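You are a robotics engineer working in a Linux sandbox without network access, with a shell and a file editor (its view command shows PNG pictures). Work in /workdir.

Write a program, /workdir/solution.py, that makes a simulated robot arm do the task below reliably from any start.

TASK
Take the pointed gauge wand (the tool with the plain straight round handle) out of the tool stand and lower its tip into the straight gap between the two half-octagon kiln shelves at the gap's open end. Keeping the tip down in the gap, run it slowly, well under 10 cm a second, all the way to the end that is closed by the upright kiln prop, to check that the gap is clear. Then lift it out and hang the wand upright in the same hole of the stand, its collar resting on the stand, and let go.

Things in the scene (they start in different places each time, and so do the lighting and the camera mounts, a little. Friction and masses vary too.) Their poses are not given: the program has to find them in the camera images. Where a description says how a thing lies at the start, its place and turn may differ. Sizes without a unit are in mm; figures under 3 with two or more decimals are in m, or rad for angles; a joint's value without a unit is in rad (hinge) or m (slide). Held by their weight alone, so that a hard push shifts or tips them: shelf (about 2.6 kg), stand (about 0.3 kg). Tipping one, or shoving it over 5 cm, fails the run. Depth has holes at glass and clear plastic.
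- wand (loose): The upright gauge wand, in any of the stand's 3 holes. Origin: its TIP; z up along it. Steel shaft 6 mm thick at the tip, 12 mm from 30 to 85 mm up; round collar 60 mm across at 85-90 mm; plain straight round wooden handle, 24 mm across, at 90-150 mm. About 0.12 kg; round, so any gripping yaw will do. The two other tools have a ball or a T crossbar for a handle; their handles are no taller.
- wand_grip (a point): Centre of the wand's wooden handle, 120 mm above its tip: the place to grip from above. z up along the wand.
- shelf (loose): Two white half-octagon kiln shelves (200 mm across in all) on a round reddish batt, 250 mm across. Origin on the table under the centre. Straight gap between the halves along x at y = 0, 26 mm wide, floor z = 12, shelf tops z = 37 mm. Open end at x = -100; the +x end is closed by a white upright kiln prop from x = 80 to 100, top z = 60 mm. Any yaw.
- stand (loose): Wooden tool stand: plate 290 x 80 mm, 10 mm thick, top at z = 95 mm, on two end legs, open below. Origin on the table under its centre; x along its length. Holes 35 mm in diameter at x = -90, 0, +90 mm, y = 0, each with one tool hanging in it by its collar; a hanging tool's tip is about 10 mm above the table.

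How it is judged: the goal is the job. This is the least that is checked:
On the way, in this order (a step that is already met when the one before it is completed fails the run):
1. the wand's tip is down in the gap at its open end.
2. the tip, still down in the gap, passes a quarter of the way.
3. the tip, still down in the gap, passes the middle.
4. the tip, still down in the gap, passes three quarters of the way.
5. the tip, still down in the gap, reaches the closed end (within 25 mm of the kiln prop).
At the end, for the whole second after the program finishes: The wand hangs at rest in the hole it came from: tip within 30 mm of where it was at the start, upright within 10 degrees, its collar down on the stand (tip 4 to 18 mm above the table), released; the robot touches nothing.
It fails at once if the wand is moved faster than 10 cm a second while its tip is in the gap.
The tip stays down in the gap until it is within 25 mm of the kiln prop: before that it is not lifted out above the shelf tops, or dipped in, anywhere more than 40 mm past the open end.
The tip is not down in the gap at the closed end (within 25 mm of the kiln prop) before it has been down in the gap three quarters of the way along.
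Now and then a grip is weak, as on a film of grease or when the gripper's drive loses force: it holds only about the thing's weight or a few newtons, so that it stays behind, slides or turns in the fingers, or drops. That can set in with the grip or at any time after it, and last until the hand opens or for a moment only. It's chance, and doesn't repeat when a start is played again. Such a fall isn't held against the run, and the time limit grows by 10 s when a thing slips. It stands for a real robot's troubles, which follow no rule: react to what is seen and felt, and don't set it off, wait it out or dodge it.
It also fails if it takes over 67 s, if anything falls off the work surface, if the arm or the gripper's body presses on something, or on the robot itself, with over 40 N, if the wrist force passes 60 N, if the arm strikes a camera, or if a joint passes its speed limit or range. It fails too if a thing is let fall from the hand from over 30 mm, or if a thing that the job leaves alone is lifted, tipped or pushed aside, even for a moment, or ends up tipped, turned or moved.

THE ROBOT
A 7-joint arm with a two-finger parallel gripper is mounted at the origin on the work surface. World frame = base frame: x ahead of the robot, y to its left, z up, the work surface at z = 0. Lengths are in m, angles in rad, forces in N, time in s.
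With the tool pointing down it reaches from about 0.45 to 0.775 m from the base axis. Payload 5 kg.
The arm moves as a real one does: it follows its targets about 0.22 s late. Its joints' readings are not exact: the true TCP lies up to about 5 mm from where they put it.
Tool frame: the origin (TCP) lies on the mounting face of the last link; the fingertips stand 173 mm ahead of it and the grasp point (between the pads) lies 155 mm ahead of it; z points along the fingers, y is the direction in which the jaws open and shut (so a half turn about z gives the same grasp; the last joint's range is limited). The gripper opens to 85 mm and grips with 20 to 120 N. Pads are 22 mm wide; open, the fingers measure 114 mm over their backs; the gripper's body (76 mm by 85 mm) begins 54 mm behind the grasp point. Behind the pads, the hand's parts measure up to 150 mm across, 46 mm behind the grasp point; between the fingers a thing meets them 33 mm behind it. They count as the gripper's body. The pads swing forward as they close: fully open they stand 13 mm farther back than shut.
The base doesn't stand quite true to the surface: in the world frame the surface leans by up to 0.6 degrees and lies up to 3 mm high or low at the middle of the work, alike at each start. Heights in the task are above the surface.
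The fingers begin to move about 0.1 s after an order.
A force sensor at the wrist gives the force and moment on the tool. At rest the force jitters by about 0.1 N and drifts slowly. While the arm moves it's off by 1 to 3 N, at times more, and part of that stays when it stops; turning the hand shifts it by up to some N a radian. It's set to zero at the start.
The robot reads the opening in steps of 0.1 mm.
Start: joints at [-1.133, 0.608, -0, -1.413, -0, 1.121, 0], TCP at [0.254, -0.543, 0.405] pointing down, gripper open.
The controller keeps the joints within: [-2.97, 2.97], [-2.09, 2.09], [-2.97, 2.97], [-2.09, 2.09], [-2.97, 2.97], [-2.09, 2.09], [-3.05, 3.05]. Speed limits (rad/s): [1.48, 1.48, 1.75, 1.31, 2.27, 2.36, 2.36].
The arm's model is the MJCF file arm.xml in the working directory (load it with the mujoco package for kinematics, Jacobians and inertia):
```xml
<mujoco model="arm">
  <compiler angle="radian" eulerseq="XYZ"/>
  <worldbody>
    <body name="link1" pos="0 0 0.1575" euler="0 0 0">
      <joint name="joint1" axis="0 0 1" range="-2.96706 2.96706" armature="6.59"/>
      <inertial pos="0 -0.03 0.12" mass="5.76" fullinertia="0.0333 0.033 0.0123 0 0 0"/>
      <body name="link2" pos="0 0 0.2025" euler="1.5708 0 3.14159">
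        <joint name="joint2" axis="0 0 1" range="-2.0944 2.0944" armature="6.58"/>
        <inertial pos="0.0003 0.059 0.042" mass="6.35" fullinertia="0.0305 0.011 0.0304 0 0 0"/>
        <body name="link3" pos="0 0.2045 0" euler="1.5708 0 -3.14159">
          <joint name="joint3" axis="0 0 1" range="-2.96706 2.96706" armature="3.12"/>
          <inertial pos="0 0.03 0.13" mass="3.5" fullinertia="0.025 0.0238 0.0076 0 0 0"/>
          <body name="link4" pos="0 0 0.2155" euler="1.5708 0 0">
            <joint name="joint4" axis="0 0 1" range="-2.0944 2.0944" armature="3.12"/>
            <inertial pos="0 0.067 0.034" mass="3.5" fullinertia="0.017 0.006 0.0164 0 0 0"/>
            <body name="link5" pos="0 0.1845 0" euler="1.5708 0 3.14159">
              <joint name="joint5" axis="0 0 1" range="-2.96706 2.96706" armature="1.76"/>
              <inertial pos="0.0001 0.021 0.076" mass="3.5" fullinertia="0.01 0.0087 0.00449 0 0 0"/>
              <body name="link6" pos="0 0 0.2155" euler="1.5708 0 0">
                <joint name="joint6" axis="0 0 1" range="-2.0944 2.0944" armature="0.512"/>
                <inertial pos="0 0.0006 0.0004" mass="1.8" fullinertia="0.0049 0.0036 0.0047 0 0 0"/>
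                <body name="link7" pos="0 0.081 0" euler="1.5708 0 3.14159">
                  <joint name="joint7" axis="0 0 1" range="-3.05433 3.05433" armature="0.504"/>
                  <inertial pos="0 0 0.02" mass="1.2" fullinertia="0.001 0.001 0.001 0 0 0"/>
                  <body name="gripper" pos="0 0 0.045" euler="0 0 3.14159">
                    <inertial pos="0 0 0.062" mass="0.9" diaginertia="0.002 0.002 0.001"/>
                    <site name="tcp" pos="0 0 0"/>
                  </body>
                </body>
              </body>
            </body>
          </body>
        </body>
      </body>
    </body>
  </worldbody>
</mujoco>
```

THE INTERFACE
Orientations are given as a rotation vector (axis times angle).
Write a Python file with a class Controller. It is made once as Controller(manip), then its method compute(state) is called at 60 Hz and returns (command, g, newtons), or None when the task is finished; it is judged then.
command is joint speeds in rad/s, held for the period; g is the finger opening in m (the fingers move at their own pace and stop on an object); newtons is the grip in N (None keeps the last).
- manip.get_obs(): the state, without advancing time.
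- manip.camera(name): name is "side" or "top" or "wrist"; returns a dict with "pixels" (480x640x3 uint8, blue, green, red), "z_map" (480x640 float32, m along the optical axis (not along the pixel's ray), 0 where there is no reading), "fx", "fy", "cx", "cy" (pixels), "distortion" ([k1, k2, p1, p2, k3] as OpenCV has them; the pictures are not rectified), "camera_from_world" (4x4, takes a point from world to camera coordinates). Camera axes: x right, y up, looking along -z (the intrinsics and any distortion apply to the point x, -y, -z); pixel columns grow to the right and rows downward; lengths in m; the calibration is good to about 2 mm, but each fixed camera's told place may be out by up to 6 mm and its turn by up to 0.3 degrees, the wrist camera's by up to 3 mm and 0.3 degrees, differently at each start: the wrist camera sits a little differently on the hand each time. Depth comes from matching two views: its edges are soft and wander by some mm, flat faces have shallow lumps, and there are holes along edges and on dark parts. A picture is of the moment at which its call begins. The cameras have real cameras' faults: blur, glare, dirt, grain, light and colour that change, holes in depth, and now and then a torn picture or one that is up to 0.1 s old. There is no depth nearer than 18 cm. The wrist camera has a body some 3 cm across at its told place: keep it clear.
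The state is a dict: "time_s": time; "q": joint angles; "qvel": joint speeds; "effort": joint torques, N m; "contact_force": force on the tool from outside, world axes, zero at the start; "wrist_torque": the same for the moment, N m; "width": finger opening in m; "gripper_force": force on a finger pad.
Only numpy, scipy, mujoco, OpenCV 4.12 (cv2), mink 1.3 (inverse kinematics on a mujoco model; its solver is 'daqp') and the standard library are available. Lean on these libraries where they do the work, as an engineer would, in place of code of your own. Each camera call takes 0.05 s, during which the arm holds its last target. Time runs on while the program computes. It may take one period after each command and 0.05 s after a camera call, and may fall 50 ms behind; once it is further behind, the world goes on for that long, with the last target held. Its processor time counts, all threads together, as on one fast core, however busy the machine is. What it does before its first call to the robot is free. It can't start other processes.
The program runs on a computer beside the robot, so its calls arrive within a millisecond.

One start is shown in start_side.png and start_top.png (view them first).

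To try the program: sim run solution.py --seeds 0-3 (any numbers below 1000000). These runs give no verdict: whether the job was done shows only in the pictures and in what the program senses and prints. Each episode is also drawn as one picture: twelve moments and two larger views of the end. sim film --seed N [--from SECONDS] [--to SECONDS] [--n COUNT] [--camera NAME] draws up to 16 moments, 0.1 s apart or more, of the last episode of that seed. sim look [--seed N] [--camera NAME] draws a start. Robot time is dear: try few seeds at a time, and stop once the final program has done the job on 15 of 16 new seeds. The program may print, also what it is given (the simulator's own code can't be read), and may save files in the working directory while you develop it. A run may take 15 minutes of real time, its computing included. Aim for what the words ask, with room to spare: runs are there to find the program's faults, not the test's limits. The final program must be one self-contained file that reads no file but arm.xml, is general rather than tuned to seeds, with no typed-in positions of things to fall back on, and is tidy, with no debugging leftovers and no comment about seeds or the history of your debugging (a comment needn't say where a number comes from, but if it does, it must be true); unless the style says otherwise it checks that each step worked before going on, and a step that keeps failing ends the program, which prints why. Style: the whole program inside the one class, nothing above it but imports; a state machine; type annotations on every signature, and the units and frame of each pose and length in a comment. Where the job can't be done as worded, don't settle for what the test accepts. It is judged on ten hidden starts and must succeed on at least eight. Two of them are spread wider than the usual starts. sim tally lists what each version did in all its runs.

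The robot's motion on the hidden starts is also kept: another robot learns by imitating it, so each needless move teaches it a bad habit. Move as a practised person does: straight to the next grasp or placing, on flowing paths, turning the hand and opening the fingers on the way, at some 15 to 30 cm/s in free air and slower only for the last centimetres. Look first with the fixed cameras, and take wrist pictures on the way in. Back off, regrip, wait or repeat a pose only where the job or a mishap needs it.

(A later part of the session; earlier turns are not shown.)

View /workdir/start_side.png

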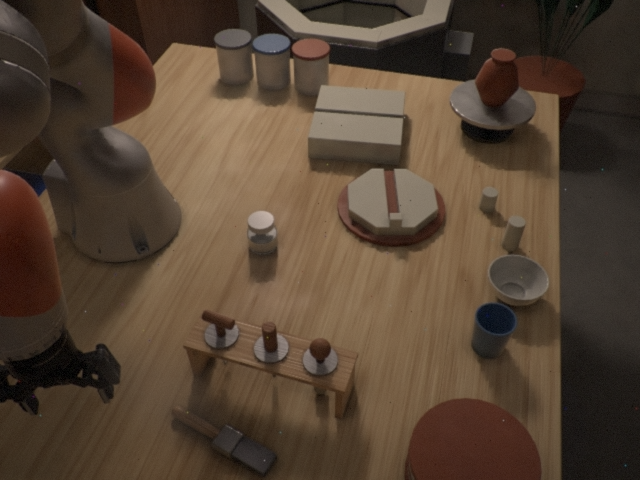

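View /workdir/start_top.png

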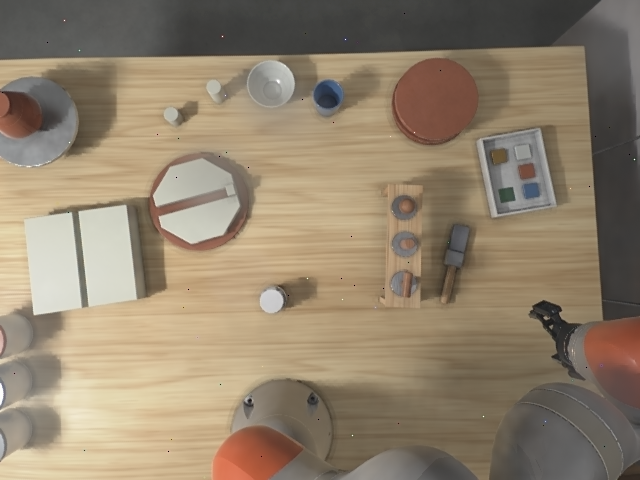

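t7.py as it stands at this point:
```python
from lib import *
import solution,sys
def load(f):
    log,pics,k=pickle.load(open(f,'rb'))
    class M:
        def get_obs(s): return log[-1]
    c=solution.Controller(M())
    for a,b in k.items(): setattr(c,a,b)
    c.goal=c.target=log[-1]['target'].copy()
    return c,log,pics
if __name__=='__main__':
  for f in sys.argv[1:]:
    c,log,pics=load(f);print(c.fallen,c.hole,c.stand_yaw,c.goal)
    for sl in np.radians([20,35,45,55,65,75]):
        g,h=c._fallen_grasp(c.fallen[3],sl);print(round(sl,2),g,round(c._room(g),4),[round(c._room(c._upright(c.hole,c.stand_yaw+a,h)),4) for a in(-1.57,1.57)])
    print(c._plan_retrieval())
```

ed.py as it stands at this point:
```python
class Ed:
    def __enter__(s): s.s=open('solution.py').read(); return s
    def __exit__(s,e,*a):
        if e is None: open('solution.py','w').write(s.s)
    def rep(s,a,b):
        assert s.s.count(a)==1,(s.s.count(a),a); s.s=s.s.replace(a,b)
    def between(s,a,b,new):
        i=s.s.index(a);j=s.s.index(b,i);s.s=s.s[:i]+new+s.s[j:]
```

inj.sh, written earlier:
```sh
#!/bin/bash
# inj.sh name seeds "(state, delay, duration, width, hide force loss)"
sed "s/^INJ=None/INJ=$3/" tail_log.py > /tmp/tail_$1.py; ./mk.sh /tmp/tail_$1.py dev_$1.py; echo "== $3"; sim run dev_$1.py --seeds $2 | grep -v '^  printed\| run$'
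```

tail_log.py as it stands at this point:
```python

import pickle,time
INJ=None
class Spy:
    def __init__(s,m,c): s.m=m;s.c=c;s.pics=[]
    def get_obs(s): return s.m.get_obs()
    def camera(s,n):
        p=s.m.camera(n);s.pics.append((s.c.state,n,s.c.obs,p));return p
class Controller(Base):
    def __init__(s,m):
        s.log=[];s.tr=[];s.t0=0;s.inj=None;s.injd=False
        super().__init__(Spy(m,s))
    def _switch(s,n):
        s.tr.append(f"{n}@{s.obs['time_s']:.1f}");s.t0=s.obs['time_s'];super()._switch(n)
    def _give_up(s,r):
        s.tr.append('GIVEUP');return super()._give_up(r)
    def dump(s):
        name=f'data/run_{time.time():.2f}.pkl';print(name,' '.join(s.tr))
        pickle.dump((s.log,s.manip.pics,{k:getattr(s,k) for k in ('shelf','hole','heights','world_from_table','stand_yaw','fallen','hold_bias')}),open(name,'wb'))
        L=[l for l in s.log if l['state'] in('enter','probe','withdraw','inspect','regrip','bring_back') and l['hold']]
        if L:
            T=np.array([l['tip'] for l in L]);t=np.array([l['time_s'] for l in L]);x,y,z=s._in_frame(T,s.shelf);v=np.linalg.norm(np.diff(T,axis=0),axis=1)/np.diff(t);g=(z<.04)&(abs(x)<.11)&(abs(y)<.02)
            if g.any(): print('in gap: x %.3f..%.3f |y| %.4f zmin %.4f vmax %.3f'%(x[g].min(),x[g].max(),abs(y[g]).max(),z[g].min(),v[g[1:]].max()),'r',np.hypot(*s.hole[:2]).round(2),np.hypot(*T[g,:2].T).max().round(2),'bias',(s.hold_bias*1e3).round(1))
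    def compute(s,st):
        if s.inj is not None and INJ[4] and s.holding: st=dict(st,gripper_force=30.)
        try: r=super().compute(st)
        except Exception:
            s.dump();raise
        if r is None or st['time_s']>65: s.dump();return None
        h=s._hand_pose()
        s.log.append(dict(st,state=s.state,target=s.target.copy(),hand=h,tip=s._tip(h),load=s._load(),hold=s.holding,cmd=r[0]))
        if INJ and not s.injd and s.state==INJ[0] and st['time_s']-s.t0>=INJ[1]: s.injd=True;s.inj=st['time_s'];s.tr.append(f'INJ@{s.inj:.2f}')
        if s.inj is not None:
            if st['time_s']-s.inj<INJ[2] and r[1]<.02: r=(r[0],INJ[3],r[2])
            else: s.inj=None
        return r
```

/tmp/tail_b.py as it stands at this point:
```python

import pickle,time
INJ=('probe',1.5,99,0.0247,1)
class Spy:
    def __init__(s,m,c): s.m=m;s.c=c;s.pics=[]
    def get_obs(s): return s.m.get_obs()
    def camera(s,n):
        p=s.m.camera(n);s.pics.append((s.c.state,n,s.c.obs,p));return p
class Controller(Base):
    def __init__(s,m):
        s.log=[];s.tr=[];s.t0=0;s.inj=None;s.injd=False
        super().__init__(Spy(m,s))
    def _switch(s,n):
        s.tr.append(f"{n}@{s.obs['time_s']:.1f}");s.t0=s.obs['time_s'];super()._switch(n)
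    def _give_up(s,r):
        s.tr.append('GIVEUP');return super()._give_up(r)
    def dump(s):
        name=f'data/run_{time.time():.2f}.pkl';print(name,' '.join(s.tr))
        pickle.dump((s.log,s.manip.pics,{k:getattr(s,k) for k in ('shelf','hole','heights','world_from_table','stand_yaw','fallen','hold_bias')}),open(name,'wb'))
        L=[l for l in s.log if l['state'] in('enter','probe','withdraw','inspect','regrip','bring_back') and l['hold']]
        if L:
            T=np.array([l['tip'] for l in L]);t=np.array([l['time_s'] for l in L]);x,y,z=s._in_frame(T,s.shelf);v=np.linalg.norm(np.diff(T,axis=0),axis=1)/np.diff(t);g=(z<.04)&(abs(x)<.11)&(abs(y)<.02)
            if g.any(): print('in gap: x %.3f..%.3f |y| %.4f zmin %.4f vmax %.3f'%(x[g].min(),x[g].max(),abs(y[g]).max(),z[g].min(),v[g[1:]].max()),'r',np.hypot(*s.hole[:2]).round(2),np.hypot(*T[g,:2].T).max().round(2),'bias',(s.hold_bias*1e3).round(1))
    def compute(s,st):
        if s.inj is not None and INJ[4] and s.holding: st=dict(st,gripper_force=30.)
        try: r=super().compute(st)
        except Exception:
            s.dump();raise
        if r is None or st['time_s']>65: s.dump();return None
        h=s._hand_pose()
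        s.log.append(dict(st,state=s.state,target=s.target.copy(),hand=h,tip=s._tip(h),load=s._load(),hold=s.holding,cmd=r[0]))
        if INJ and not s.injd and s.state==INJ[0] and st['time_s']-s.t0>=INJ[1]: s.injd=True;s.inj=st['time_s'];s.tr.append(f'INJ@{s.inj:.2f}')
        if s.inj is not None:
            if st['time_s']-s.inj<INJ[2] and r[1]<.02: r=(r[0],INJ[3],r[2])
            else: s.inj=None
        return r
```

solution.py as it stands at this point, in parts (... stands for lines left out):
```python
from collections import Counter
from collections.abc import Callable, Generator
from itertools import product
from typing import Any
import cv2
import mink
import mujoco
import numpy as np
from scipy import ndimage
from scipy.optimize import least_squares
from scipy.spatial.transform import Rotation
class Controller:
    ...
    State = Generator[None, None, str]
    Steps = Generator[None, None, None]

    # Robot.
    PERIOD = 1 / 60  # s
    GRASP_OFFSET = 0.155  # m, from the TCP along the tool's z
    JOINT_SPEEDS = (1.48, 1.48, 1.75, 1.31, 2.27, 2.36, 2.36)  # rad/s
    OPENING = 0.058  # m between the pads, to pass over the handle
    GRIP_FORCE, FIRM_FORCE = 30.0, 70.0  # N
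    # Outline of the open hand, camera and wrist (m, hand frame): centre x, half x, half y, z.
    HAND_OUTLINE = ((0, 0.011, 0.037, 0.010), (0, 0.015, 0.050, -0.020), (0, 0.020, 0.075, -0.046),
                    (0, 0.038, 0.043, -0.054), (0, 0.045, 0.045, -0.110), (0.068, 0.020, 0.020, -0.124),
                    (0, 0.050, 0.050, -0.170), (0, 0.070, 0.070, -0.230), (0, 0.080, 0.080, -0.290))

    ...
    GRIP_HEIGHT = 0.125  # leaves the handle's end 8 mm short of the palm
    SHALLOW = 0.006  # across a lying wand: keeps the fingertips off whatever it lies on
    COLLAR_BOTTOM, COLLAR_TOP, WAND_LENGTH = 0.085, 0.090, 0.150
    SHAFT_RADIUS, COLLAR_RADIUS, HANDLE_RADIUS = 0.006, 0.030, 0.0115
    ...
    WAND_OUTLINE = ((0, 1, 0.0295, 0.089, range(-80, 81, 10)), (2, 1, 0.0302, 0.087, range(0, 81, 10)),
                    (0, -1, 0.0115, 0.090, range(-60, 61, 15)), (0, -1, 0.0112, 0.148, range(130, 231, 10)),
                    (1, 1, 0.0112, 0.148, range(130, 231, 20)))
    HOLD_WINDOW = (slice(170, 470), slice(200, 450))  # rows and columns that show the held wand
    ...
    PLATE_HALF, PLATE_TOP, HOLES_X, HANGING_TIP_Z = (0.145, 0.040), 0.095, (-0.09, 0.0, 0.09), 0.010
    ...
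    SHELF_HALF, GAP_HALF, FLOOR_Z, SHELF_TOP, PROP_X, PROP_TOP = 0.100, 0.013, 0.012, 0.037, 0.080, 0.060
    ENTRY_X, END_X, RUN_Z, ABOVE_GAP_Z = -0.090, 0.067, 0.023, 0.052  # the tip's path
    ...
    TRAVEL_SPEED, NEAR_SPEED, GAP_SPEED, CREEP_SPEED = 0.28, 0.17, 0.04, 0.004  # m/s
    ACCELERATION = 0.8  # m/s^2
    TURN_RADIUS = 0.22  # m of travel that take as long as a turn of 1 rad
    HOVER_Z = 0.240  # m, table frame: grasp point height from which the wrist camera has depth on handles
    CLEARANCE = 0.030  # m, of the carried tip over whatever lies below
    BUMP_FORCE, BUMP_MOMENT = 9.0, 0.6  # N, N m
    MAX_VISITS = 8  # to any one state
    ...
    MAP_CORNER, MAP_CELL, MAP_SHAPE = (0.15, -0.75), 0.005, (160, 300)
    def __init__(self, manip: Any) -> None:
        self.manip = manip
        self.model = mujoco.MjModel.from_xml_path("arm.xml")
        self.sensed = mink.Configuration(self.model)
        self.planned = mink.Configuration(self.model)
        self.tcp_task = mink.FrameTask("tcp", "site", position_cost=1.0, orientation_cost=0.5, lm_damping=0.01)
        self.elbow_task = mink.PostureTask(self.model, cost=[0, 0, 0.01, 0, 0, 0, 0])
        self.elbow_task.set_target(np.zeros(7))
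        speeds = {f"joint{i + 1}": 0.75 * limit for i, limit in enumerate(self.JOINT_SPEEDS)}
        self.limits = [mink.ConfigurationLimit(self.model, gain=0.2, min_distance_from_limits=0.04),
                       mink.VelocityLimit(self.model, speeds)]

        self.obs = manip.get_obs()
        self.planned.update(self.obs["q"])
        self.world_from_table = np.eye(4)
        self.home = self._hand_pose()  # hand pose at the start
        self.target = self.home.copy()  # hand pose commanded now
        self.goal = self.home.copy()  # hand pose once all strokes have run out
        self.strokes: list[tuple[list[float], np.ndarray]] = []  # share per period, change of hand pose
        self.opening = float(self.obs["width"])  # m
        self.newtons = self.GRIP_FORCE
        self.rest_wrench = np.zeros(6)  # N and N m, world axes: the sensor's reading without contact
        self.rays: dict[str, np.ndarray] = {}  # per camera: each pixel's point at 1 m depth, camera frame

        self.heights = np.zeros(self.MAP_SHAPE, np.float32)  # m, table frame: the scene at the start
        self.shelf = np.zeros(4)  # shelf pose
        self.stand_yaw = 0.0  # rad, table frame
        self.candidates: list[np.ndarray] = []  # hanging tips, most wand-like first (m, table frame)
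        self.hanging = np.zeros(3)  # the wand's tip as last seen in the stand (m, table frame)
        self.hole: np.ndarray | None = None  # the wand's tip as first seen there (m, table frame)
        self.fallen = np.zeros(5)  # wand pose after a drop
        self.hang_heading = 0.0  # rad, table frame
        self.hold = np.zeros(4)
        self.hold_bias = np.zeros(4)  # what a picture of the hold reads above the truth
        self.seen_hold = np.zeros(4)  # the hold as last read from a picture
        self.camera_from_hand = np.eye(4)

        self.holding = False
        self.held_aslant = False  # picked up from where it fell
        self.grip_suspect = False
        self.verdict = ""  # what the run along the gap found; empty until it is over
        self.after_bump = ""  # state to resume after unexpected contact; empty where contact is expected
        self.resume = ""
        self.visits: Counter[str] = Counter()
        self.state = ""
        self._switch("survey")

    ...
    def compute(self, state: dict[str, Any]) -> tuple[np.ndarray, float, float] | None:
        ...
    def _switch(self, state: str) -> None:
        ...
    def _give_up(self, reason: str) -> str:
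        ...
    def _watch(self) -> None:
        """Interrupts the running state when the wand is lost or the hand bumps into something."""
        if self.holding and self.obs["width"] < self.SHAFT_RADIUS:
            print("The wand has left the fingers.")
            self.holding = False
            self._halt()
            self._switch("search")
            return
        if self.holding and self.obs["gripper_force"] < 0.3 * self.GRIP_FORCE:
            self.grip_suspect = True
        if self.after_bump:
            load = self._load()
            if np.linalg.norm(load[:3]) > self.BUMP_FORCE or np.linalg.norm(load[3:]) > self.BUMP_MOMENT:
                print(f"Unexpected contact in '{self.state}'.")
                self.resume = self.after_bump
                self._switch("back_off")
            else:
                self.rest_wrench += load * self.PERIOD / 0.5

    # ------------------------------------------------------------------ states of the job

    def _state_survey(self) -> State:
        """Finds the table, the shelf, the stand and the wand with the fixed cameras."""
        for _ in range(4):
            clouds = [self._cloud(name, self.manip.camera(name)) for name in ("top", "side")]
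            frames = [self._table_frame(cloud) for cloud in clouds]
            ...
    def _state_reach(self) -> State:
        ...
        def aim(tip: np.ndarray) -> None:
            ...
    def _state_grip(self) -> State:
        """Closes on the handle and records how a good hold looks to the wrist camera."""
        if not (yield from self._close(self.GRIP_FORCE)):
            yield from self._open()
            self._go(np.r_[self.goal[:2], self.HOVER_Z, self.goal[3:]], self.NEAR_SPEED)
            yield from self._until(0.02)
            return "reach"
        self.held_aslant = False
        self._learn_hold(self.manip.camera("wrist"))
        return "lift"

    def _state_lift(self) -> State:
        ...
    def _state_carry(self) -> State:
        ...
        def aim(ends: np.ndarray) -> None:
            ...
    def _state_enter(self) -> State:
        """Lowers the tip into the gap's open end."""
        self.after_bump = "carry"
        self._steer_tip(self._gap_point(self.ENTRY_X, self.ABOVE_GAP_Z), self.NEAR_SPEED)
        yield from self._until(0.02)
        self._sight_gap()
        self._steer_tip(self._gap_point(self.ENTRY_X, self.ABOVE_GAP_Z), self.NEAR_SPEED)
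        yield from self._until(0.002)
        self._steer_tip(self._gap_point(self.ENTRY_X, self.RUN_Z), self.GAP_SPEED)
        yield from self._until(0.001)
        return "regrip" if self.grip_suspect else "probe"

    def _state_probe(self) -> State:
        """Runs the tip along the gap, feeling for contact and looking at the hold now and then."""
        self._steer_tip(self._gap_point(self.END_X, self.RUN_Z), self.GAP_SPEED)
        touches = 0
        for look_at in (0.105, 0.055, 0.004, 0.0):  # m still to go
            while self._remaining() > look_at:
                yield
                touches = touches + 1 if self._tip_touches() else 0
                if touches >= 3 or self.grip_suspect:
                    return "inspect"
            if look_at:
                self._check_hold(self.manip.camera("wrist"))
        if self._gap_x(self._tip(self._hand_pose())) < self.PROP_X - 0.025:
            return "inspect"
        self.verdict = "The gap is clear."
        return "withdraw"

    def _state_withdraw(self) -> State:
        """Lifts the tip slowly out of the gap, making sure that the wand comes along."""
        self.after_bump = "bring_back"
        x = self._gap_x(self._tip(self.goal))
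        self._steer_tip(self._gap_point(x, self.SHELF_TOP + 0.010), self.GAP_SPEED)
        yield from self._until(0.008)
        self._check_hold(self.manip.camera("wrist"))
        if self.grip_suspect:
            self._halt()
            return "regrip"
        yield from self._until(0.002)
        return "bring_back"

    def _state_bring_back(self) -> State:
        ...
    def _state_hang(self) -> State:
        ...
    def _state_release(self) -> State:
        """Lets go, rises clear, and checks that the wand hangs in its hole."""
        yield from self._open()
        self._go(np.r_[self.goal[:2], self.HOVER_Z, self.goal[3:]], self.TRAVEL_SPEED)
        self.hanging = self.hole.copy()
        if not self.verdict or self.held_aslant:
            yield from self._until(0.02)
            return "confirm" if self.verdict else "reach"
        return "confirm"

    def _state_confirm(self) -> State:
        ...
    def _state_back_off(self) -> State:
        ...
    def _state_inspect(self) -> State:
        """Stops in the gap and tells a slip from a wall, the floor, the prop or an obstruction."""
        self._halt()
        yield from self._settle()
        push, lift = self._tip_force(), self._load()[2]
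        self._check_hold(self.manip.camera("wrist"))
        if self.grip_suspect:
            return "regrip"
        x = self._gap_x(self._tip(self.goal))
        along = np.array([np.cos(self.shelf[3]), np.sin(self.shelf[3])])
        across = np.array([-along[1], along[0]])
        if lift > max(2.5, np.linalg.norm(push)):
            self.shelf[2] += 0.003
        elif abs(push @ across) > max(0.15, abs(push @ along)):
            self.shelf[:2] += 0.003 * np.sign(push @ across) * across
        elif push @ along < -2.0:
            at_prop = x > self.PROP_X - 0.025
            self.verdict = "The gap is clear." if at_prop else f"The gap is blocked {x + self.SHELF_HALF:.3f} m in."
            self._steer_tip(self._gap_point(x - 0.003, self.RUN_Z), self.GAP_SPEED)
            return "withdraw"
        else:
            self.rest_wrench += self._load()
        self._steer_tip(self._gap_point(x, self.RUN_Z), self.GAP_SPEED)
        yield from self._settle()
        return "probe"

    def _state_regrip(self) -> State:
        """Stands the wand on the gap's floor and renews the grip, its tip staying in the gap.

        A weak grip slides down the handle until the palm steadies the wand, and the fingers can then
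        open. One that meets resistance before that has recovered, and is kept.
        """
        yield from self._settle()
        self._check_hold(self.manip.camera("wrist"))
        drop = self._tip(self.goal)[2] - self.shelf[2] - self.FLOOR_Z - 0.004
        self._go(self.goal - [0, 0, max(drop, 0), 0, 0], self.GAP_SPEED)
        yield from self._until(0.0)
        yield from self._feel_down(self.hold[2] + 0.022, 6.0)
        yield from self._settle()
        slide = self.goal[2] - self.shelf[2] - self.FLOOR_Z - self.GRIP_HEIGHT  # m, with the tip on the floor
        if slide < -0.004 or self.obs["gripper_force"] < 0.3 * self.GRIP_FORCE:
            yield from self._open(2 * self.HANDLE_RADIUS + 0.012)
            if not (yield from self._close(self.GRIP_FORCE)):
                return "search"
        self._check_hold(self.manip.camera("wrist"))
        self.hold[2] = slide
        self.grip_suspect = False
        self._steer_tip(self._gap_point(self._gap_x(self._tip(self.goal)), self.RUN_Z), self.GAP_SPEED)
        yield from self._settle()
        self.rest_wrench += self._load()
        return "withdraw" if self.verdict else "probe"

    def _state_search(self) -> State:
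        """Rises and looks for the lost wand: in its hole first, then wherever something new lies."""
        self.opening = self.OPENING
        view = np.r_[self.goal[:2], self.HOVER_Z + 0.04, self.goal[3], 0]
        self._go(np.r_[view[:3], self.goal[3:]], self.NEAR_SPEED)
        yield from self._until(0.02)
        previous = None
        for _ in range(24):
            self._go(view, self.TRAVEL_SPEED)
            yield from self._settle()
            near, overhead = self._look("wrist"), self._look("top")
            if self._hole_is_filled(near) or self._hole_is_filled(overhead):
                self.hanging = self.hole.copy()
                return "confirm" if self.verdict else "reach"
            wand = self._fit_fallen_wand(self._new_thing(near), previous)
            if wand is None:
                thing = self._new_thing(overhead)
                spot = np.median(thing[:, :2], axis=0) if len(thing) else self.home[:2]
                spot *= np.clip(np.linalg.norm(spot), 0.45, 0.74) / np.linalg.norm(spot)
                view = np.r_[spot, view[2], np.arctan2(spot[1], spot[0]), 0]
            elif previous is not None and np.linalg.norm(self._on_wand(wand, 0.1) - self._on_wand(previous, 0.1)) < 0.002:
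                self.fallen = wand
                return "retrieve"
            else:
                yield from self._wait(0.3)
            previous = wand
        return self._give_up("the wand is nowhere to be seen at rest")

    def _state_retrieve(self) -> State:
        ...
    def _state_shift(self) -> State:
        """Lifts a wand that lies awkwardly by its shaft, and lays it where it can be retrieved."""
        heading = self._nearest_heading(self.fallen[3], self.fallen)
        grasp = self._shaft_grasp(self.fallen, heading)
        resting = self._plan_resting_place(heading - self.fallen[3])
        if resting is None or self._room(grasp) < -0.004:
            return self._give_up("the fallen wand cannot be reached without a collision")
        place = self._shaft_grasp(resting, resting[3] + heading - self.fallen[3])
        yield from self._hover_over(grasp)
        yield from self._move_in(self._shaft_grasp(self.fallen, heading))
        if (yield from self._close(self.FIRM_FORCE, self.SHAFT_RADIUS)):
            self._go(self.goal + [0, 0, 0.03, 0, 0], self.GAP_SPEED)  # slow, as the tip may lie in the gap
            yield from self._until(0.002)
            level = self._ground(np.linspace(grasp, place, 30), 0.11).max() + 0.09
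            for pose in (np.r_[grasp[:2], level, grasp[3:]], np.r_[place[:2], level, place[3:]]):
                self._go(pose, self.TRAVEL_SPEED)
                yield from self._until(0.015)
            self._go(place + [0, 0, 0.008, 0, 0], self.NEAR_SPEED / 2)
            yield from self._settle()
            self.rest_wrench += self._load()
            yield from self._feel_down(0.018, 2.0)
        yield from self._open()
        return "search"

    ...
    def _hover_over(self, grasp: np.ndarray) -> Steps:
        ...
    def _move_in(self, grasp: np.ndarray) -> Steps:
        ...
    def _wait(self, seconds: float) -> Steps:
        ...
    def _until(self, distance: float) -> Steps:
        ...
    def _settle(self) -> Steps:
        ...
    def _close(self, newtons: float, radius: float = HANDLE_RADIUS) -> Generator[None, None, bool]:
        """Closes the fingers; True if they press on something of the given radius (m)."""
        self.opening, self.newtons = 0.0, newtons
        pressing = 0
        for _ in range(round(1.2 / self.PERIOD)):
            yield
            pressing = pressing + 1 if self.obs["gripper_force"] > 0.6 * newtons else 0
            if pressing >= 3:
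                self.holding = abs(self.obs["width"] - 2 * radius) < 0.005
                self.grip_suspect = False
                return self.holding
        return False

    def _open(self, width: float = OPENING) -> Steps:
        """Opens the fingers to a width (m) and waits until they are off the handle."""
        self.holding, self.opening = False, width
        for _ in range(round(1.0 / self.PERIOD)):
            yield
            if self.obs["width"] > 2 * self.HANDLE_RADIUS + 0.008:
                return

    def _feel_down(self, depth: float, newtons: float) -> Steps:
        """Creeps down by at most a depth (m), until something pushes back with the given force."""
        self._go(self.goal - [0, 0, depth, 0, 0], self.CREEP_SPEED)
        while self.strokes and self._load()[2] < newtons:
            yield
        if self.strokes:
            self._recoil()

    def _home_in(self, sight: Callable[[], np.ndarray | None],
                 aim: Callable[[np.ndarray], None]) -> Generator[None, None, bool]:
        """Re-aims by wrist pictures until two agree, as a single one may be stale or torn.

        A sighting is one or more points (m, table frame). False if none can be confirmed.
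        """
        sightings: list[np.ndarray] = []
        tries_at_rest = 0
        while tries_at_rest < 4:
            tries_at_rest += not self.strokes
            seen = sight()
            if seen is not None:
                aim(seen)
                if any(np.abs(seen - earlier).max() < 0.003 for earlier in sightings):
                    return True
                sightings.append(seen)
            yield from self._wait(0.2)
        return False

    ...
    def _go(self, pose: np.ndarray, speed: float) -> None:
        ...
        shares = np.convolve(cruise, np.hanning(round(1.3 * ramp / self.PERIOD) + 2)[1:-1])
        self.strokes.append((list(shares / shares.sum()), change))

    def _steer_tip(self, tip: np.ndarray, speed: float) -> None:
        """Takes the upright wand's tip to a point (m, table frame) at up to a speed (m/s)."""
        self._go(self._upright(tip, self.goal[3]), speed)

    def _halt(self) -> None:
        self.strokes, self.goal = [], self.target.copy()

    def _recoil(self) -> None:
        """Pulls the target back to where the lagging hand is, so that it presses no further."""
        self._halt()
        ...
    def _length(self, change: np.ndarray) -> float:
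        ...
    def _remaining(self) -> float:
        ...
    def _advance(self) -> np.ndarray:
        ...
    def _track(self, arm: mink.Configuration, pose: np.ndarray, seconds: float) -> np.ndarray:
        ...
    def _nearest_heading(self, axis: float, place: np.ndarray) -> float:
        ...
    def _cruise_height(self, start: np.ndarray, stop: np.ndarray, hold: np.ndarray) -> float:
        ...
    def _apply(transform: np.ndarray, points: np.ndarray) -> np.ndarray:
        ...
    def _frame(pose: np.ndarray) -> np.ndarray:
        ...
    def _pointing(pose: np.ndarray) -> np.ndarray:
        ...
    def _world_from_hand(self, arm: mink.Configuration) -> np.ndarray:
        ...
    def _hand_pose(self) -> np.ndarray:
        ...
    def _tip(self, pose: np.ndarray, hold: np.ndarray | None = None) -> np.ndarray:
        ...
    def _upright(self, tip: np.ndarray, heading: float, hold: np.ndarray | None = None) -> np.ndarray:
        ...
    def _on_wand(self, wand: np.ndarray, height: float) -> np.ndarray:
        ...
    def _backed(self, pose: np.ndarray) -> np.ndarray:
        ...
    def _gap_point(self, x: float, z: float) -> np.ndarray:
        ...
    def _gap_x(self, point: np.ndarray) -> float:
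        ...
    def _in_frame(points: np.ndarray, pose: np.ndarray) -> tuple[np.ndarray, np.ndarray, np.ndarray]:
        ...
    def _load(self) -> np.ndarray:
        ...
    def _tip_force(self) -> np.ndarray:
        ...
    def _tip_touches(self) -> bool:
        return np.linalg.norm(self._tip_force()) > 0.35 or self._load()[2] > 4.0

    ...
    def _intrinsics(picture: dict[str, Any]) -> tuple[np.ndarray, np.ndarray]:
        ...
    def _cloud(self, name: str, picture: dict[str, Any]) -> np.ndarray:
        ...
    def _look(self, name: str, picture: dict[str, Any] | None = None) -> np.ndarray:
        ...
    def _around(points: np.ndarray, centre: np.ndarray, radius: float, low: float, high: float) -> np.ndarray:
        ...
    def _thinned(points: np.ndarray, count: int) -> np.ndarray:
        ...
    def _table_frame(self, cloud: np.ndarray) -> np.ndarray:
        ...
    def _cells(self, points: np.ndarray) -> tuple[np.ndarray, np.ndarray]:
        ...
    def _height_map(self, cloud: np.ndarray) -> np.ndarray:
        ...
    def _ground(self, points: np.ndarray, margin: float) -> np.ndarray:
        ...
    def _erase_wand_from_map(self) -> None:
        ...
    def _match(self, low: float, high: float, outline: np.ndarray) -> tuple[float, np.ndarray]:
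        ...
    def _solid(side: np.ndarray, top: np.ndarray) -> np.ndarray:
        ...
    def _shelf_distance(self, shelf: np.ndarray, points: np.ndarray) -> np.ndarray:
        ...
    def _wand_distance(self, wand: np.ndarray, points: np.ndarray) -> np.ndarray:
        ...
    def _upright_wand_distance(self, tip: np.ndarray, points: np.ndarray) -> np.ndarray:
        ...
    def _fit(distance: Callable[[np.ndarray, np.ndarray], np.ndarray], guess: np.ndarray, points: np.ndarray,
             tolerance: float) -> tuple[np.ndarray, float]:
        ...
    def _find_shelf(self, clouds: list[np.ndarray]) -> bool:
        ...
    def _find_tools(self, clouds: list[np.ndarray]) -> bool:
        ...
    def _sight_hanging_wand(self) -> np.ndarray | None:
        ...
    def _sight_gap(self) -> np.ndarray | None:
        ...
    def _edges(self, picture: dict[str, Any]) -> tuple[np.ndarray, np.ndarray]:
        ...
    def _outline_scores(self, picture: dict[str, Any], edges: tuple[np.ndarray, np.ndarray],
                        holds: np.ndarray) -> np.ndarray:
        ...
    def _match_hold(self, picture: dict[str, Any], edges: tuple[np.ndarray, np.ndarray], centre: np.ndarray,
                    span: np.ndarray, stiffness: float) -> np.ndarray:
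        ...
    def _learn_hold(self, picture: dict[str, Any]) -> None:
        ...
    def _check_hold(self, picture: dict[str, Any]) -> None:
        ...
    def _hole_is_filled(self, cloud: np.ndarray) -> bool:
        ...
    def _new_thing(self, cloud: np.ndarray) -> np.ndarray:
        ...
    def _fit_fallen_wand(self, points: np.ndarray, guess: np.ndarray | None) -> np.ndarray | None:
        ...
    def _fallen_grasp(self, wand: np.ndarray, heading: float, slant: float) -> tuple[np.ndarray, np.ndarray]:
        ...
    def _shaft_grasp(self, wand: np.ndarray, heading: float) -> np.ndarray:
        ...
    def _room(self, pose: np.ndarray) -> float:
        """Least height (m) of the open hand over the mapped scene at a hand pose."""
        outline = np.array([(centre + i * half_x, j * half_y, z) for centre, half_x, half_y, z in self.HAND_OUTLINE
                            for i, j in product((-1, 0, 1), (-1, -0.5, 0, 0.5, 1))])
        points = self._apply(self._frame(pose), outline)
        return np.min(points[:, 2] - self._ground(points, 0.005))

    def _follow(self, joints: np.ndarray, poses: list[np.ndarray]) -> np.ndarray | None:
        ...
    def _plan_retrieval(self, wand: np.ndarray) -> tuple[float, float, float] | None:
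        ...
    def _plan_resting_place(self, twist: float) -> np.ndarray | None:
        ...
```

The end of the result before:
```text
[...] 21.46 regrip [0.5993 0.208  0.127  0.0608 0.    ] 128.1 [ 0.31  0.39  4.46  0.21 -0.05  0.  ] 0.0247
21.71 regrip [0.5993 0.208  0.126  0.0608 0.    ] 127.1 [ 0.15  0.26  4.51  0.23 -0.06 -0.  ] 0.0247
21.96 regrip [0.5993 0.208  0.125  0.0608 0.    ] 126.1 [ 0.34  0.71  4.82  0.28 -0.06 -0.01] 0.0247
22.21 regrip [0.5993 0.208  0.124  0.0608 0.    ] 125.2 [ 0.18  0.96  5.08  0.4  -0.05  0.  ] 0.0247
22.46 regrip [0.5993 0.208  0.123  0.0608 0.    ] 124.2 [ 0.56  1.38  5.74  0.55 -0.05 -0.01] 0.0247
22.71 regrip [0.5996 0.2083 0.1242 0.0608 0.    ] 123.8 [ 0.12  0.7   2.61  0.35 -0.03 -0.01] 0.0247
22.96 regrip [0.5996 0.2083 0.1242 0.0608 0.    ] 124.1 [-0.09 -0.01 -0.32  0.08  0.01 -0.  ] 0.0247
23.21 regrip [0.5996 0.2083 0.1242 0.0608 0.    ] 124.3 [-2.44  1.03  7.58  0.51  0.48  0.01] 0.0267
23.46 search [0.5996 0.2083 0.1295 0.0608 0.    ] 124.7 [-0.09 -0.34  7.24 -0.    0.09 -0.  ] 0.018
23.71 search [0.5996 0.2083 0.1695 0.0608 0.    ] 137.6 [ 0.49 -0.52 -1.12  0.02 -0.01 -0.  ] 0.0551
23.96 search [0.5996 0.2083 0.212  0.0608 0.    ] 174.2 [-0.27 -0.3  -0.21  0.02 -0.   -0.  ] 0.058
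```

```bash
cd /workdir; cat > t10.py <<'E'
from t7 import *
c,log,pics=load('data/run_1799221831.24.pkl');w=c.fallen;print(w,c.shelf,c.hole,c.goal,log[-1]['q'])
for sl in np.radians([0,20,35]):
  for ht in (-1,0,1):
    g,h=c._fallen_grasp(w,w[3]+ht*np.pi,sl);b=c._backed(g);j=c._follow(c.planned.q,[c.goal,np.r_[b[:2],c.goal[2],g[3:]],b,g]);print(g,c._room(g),j)
ims=[]
for s,n,o,p in pics:
  if s=='search' and n=='wrist':
    c.obs=o;P=c._new_thing(c._look('wrist',p));print(len(P),c._fit_fallen_wand(P,None));ims.append(np.vstack([p['pixels'],hv(p)]))
cv2.imwrite('m.png',np.hstack(ims[-3:]))
E
python t10.py
```

View /workdir/m.png

```text
[ 0.4749  0.282   0.0572 -2.5551  1.8502] [ 0.6003  0.1897  0.0039 -1.5179] [ 0.4057 -0.3121  0.0142] [0.5996 0.2083 0.28   0.0608 0.    ] [ 0.3251  0.6588  0.     -1.2408  0.011   1.2437  0.2608]
[ 0.5798  0.3517  0.0211 -5.6967 -1.8502] -0.3434517816356635 None
[ 0.5798  0.3517  0.0211 -2.5551  1.8502] -0.3434517816356634 None
[ 0.5798  0.3517  0.0211  0.5865 -1.8502] -0.3434517816356635 None
[ 0.58    0.3518  0.0231 -5.6967 -1.5011] -0.2058420190315743 None
[ 0.58    0.3518  0.0231 -2.5551  1.5011] -0.20584201903157426 None
[ 0.58    0.3518  0.0231  0.5865 -1.5011] -0.20584201903157429 None
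[ 0.5797  0.3516  0.0247 -5.6967 -1.2393] -0.15666555652855826 None
[ 0.5797  0.3516  0.0247 -2.5551  1.2393] -0.15666555652855824 None
[ 0.5797  0.3516  0.0247  0.5865 -1.2393] -0.15666555652855826 None
768 [ 0.5472  0.2365  0.0853 -1.9818  2.0442]
565 [ 0.4749  0.2822  0.057  -2.5577  1.8481]
581 [ 0.4749  0.282   0.0572 -2.5551  1.8502]
```

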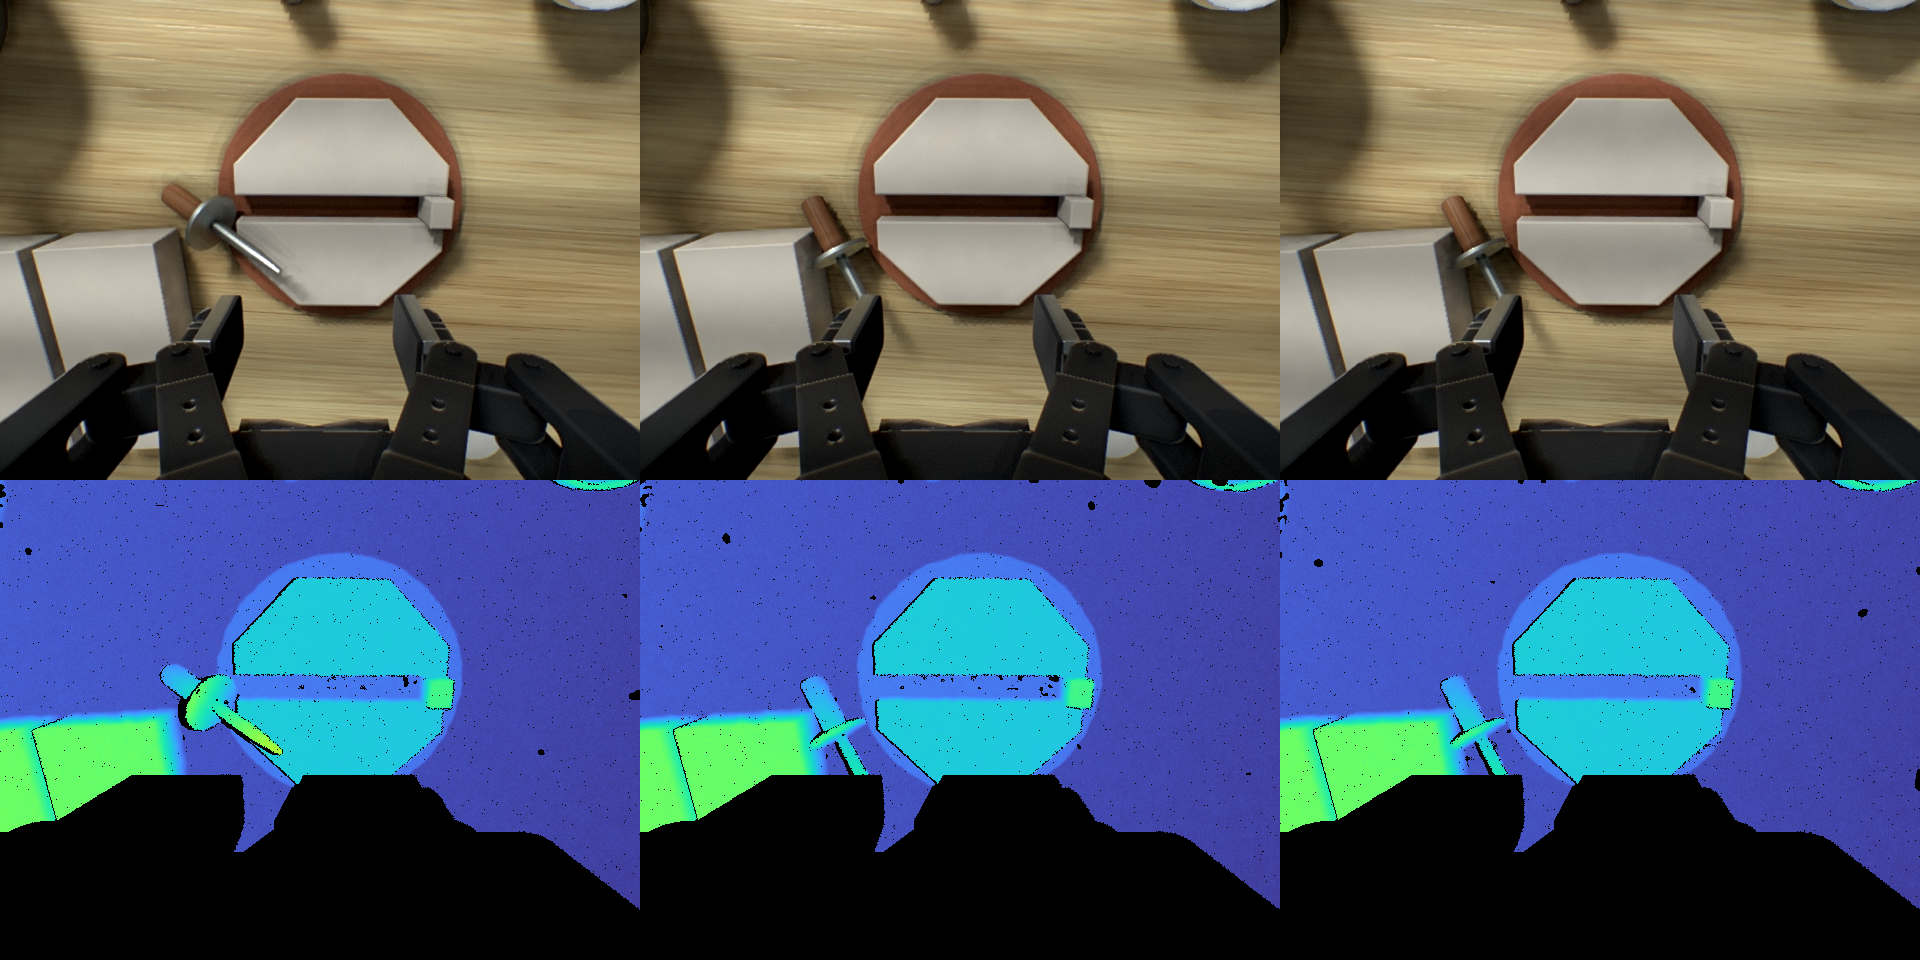

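```bash
cd /workdir; rm -f data/run_1799221877.56.pkl; python - <<'E'
from ed import Ed
with Ed() as e:
  e.between('        if self.holding and self.obs["gripper_force"]','    # ------------------------------------------------------------------ states of the job','''        if self.after_bump:
            if abs(self._hand_pose()[4] - self.goal[4]) > 0.05:
                self.rest_wrench[3:] = self.obs["wrist_torque"]  # pitching shifts the hand's own moment
            load = self._load()
            if np.linalg.norm(load[:3]) > self.BUMP_FORCE or np.linalg.norm(load[3:]) > self.BUMP_MOMENT:
                print(f"Unexpected contact in '{self.state}'.")
                self.resume = self.after_bump
                self._switch("back_off")
            else:
                self.rest_wrench += load * self.PERIOD / 0.5

''')
  e.s=e.s.replace('grip_suspect = False\n        self.verdict','grip_suspect = False  # the wand has been seen to slip since the fingers last closed\n        self.verdict').replace('grip_suspect','slipped')
  e.rep('''            yield from self._open()
            self._go(np.r_[self.goal[:2], self.HOVER_Z, self.goal[3:]], self.NEAR_SPEED)
''','''            on_handle = self.obs["width"] > self.HANDLE_RADIUS
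            yield from self._open()
            if on_handle:
                return "grip"
            self._go(np.r_[self.goal[:2], self.HOVER_Z, self.goal[3:]], self.NEAR_SPEED)
''')
  e.rep('''        if self.slipped:
            self._halt()
            yield from self._settle()
            return "hang"''','''        if self.slipped or self.obs["gripper_force"] < 0.3 * self.GRIP_FORCE:
            self._halt()
            yield from self._settle()
            return "hang"''')
  e.between('''        self._steer_tip(self._gap_point(self.END_X, self.RUN_Z)''','    def _state_withdraw','''        self._steer_in_gap(self.END_X)
        slipped_before, touches = self.slipped, 0
        for look_at in (0.105, 0.055, 0.004, 0.0):  # m still to go
            if self._remaining() < look_at:
                continue
            while self._remaining() > look_at:
                yield
                touches = touches + 1 if self._tip_touches() else 0
                if touches >= 3 or self.slipped != slipped_before:
                    return "inspect"
                if self.obs["width"] > 2 * self.HANDLE_RADIUS + 0.005:  # the wand is prying the fingers apart
                    self._halt()
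                    return "regrip"
            if look_at:
                self._check_hold(self.manip.camera("wrist"))
        self.verdict = "The gap is clear."
        return "regrip" if self.slipped else "withdraw"

''')
  e.between('        push, lift = self._tip_force()','    def _state_search','''        push, lift, hold_before = self._tip_force(), self._load()[2], self.hold.copy()
        self._check_hold(self.manip.camera("wrist"))
        x = self._gap_x(self._tip(self.goal))
        along = np.array([np.cos(self.shelf[3]), np.sin(self.shelf[3])])
        across = np.array([-along[1], along[0]])
        if np.array_equal(self.hold, hold_before):
            if lift > max(2.5, np.linalg.norm(push)):
                self.shelf[2] += 0.003
            elif abs(push @ across) > max(0.15, abs(push @ along)):
                self.shelf[:2] += 0.003 * np.sign(push @ across) * across
            elif push @ along < -2.0:
                at_prop = x > self.PROP_X - 0.025
                self.verdict = "The gap is clear." if at_prop else f"The gap is blocked {x + self.SHELF_HALF:.3f} m in."
                self._steer_in_gap(x - 0.003)
                return "withdraw"
        self._steer_in_gap(x - 0.001)
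        yield from self._settle()
        self.rest_wrench += self._load()
        return "probe"

    def _state_regrip(self) -> State:
        """Stands a wand that has slipped on the gap's floor, and renews the grip there.

        The hand presses gently down. A grip that resists has recovered and is kept. One that slides is
        back at the middle of the handle, and opens for a moment too short for the wand to topple.
        """
        yield from self._settle()
        self._check_hold(self.manip.camera("wrist"))
        x = self._gap_x(self._tip(self.goal))
        self._steer_tip(self._gap_point(x, self.FLOOR_Z + 0.002), self.GAP_SPEED)
        yield from self._until(0.0)
        standing_z = self.shelf[2] + self.FLOOR_Z + self.GRIP_HEIGHT  # m, table frame: the wand's grip point
        firm = yield from self._feel_down(max(self.goal[2] - standing_z + 0.003, 0.006), 8.0, 2 * self.CREEP_SPEED)
        yield from self._settle()
        if not firm:
            self.holding, self.opening = False, self.OPENING
            yield from self._wait(0.04 + 0.03 * self.visits["regrip"])
            if not (yield from self._close(self.GRIP_FORCE)):
                return "search"
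        self._check_hold(self.manip.camera("wrist"))
        self.hold[2], self.slipped = self.goal[2] - standing_z, False
        self._steer_in_gap(x)
        yield from self._settle()
        self.rest_wrench += self._load()
        return "withdraw" if self.verdict else "probe"

''')
  e.rep('''        self.opening, self.newtons = 0.0, newtons
''','''        self.opening, self.newtons = 0.0, newtons
        yield from self._wait(0.15)  # the fingers' delay
''')
  e.between('    def _feel_down','    def _home_in','''    def _feel_down(self, depth: float, newtons: float, speed: float = CREEP_SPEED) -> Generator[None, None, bool]:
        """Creeps down by at most a depth (m) at a speed (m/s); True if stopped by the given force."""
        self._go(self.goal - [0, 0, depth, 0, 0], speed)
        while self.strokes:
            if self._load()[2] > newtons:
                self._recoil()
                return True
            yield
        return False

''')
  e.rep('''    def _halt(self)''','''    def _steer_in_gap(self, x: float) -> None:
        """Takes the tip to x (m, shelf frame) in the gap; lower after a slip, so that it cannot slide far again."""
        self._steer_tip(self._gap_point(x, self.FLOOR_Z + 0.005 if self.slipped else self.RUN_Z), self.GAP_SPEED)

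    def _halt(self)''')
  e.rep("        self._steer_tip(self._gap_point(self.ENTRY_X, self.RUN_Z), self.GAP_SPEED)\n","        self._steer_in_gap(self.ENTRY_X)\n")
  e.rep('''        return np.linalg.norm(self._tip_force()) > 0.35 or''','''        """Whether the tip feels contact, beyond the drag on the floor of a wand that has slipped."""
        return np.linalg.norm(self._tip_force()) > (1.5 if self.slipped else 0.35) or''')
  # narrower opening for the shaft
  e.between("    OPENING = 0.058","    # Wand (m",'''    OPENING, SHAFT_OPENING = 0.058, 0.030  # m between the pads, to pass over the handle and the shaft
    GRIP_FORCE, FIRM_FORCE = 30.0, 70.0  # N
    # Sections of the hand, camera and wrist (m, hand frame): centre x, half x, half y, z.
    FINGER_OUTLINE = ((0, 0.011, 0.008, 0.010), (0, 0.015, 0.021, -0.020))  # half y beyond the pads' faces
    BODY_OUTLINE = ((0, 0.020, 0.075, -0.046), (0, 0.038, 0.043, -0.054), (0, 0.045, 0.045, -0.110),
                    (0.068, 0.020, 0.020, -0.124), (0, 0.050, 0.050, -0.170), (0, 0.070, 0.070, -0.230),
                    (0, 0.080, 0.080, -0.290))

''')
  e.between("    def _room","        points = self._apply(self._frame(pose), outline)",'''    def _room(self, pose: np.ndarray, opening: float = OPENING) -> float:
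        """Least height (m) of the hand over the mapped scene, at a hand pose and finger opening (m)."""
        sections = np.vstack([np.add(self.FINGER_OUTLINE, [0, 0, opening / 2, 0]), self.BODY_OUTLINE])
        outline = np.array([(centre + i * half_x, j * half_y, z) for centre, half_x, half_y, z in sections
                            for i, j in product((-1, 0, 1), (-1, -0.5, 0, 0.5, 1))])
''')
  e.rep("self._room(grasp) < -0.004:","self._room(grasp, self.SHAFT_OPENING) < -0.004:")
  e.rep("        yield from self._hover_over(grasp)\n","        yield from self._hover_over(grasp)\n        self.opening = self.SHAFT_OPENING\n")
  e.rep("        yield from self._open()\n        return \"search\"\n\n    # ---","        yield from self._open(self.SHAFT_OPENING)\n        return \"search\"\n\n    # ---")
  e.rep('''until they are off the handle."""
        self.holding, self.opening = False, width
''','''until they are off the wand."""
        self.holding, self.opening = False, width
        clear = min(self.obs["width"] + 0.008, width - 0.002)
''')
  e.rep('if self.obs["width"] > 2 * self.HANDLE_RADIUS + 0.008:','if self.obs["width"] > clear:')
  e.rep('''        self.opening = self.OPENING
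        view = np.r_''','''        self.opening = max(self.opening, self.SHAFT_OPENING)
        view = np.r_''')
  e.rep('''        previous = None
        for _ in range(24)''','''        self.opening, previous = self.OPENING, None
        for _ in range(24)''')
s=open('tail_log.py').read()
s=s.replace("s.pics.append((s.c.state,n,s.c.obs,p));return p","s.pics.append((s.c.state,n,s.c.obs,p if len(s.pics)<40 else None));return p")
open('tail_log.py','w').write(s)
E
python -c "
from t7 import *
c,log,pics=load('data/run_1799221831.24.pkl');w=c.fallen;print(c._room(c._shaft_grasp(w,w[3]),.03))"
./inj.sh a 14-15 "('enter',0.9,99,0.0247,1)" > /tmp/a.txt 2>&1 &
./inj.sh b 12 "('probe',1.5,99,0.0247,1)" > /tmp/b.txt 2>&1 &
./inj.sh c 16 "('carry',0.9,0.1,0.026,1)" > /tmp/c.txt 2>&1 &
./inj.sh d 17 "('withdraw',0.0,99,0.025,1)" > /tmp/d.txt 2>&1 &
wait; cat /tmp/[abcd].txt
```

```text
0.00900868239155822
== ('enter',0.9,99,0.0247,1)
seed 14: ran (37.41 s, 0.42 s of it while the program computed)
  peaks (forces smoothed over 0.04 s; joint_speed as a share of its limit): {'wrist_N': 8.38, 'joint_speed': 0.75}
    The wand has slipped: it is 7 mm low, turned -1 degrees.
    The wand has slipped: it is 6 mm low, turned -3 degrees.
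    The gap is clear. The wand hangs in its hole.
    data/run_1799222101.83.pkl survey@0.0 reach@0.0 grip@3.2 lift@3.6 carry@4.3 enter@5.7 INJ@6.59 probe@7.1 inspect@7.5 probe@8.4 inspect@9.6 probe@10.5 regrip@13.4 search@17.3 retrieve@19.6 bring_back@26.5 hang@29.2 release@32.7 confirm@33.4 end@36.0
    in gap: x -0.090..0.067 |y| 0.0047 zmin 0.0031 vmax 0.444 r 0.56 0.65 bias [0.  0.  1.5 0. ]
seed 15: ran (42.13 s, 0.61 s of it while the program computed)
  peaks (forces smoothed over 0.04 s; joint_speed as a share of its limit): {'wrist_N': 9.5, 'joint_speed': 0.75}
    The gap is clear. The wand hangs in its hole.
    data/run_1799222110.21.pkl survey@0.0 reach@0.0 grip@2.8 lift@3.2 carry@3.9 enter@5.9 INJ@6.77 probe@7.4 withdraw@11.6 bring_back@12.3 hang@14.1 release@17.6 confirm@17.8 search@19.1 retrieve@23.0 bring_back@29.0 hang@33.6 release@37.5 confirm@38.2 end@40.7
    in gap: x -0.090..0.067 |y| 0.0001 zmin 0.0230 vmax 0.041 r 0.49 0.6 bias [-0.5  0.   0.4  0. ]
seed 14 drawn, picture: /workdir/pics/film_34_14.png
seed 15 drawn, picture: /workdir/pics/film_34_15.png
== ('probe',1.5,99,0.0247,1)
seed 12: ran (31.61 s, 0.74 s of it while the program computed)
  peaks (forces smoothed over 0.04 s; joint_speed as a share of its limit): {'wrist_N': 9.22, 'joint_speed': 0.41}
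    The wand has slipped: it is 11 mm low, turned -0 degrees.
    The wand has slipped: it is 18 mm low, turned -0 degrees.
    The wand has slipped: it is 7 mm low, turned -1 degrees.
    Stopped in 'shift': the fallen wand cannot be reached without a collision.
    data/run_1799222093.06.pkl survey@0.0 reach@0.0 grip@2.6 lift@3.0 carry@3.7 enter@6.1 probe@7.6 INJ@9.10 inspect@9.5 probe@10.4 regrip@12.8 withdraw@16.6 bring_back@17.3 hang@19.7 release@25.3 confirm@25.5 search@26.8 retrieve@30.0 shift@30.0 GIVEUP end@30.0
    in gap: x -0.090..0.067 |y| 0.0013 zmin -0.0004 vmax 0.706 r 0.51 0.66 bias [0.  0.  1.1 0. ]
seed 12 drawn, picture: /workdir/pics/film_32_12.png
== ('carry',0.9,0.1,0.026,1)
seed 16: ran (40.47 s, 0.6 s of it while the program computed)
  peaks (forces smoothed over 0.04 s; joint_speed as a share of its limit): {'wrist_N': 6.9, 'joint_speed': 0.75}
    The wand has left the fingers.
    The gap is clear. The wand hangs in its hole.
    data/run_1799222107.19.pkl survey@0.0 reach@0.0 grip@3.1 lift@3.5 carry@4.2 INJ@5.08 search@5.5 retrieve@7.8 bring_back@14.1 hang@16.8 release@20.5 reach@21.2 grip@24.5 lift@24.8 carry@25.5 enter@27.5 probe@29.0 withdraw@33.2 bring_back@33.9 hang@36.2 release@37.7 confirm@37.9 end@39.0
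    in gap: x -0.090..0.067 |y| 0.0001 zmin 0.0229 vmax 0.040 r 0.62 0.76 bias [-1.5  0.   2.3  0. ]
seed 16 drawn, picture: /workdir/pics/film_31_16.png
== ('withdraw',0.0,99,0.025,1)
seed 17: ran (49.81 s, 0.94 s of it while the program computed)
  peaks (forces smoothed over 0.04 s; joint_speed as a share of its limit): {'wrist_N': 5.44, 'joint_speed': 0.73}
    The wand has slipped: it is 15 mm low, turned -1 degrees.
    The gap is clear. The wand hangs in its hole.
    data/run_1799222117.91.pkl survey@0.0 reach@0.0 grip@3.4 lift@3.8 carry@4.5 enter@6.3 probe@7.7 withdraw@12.0 INJ@11.96 regrip@12.4 search@17.6 retrieve@20.0 shift@20.0 search@30.9 retrieve@33.9 bring_back@39.2 hang@41.8 release@45.6 confirm@46.3 end@48.4
    in gap: x -0.090..0.067 |y| 0.0028 zmin -0.0059 vmax 0.877 r 0.69 0.6 bias [0.  0.  1.1 0. ]
seed 17 drawn, picture: /workdir/pics/film_30_17.png
```

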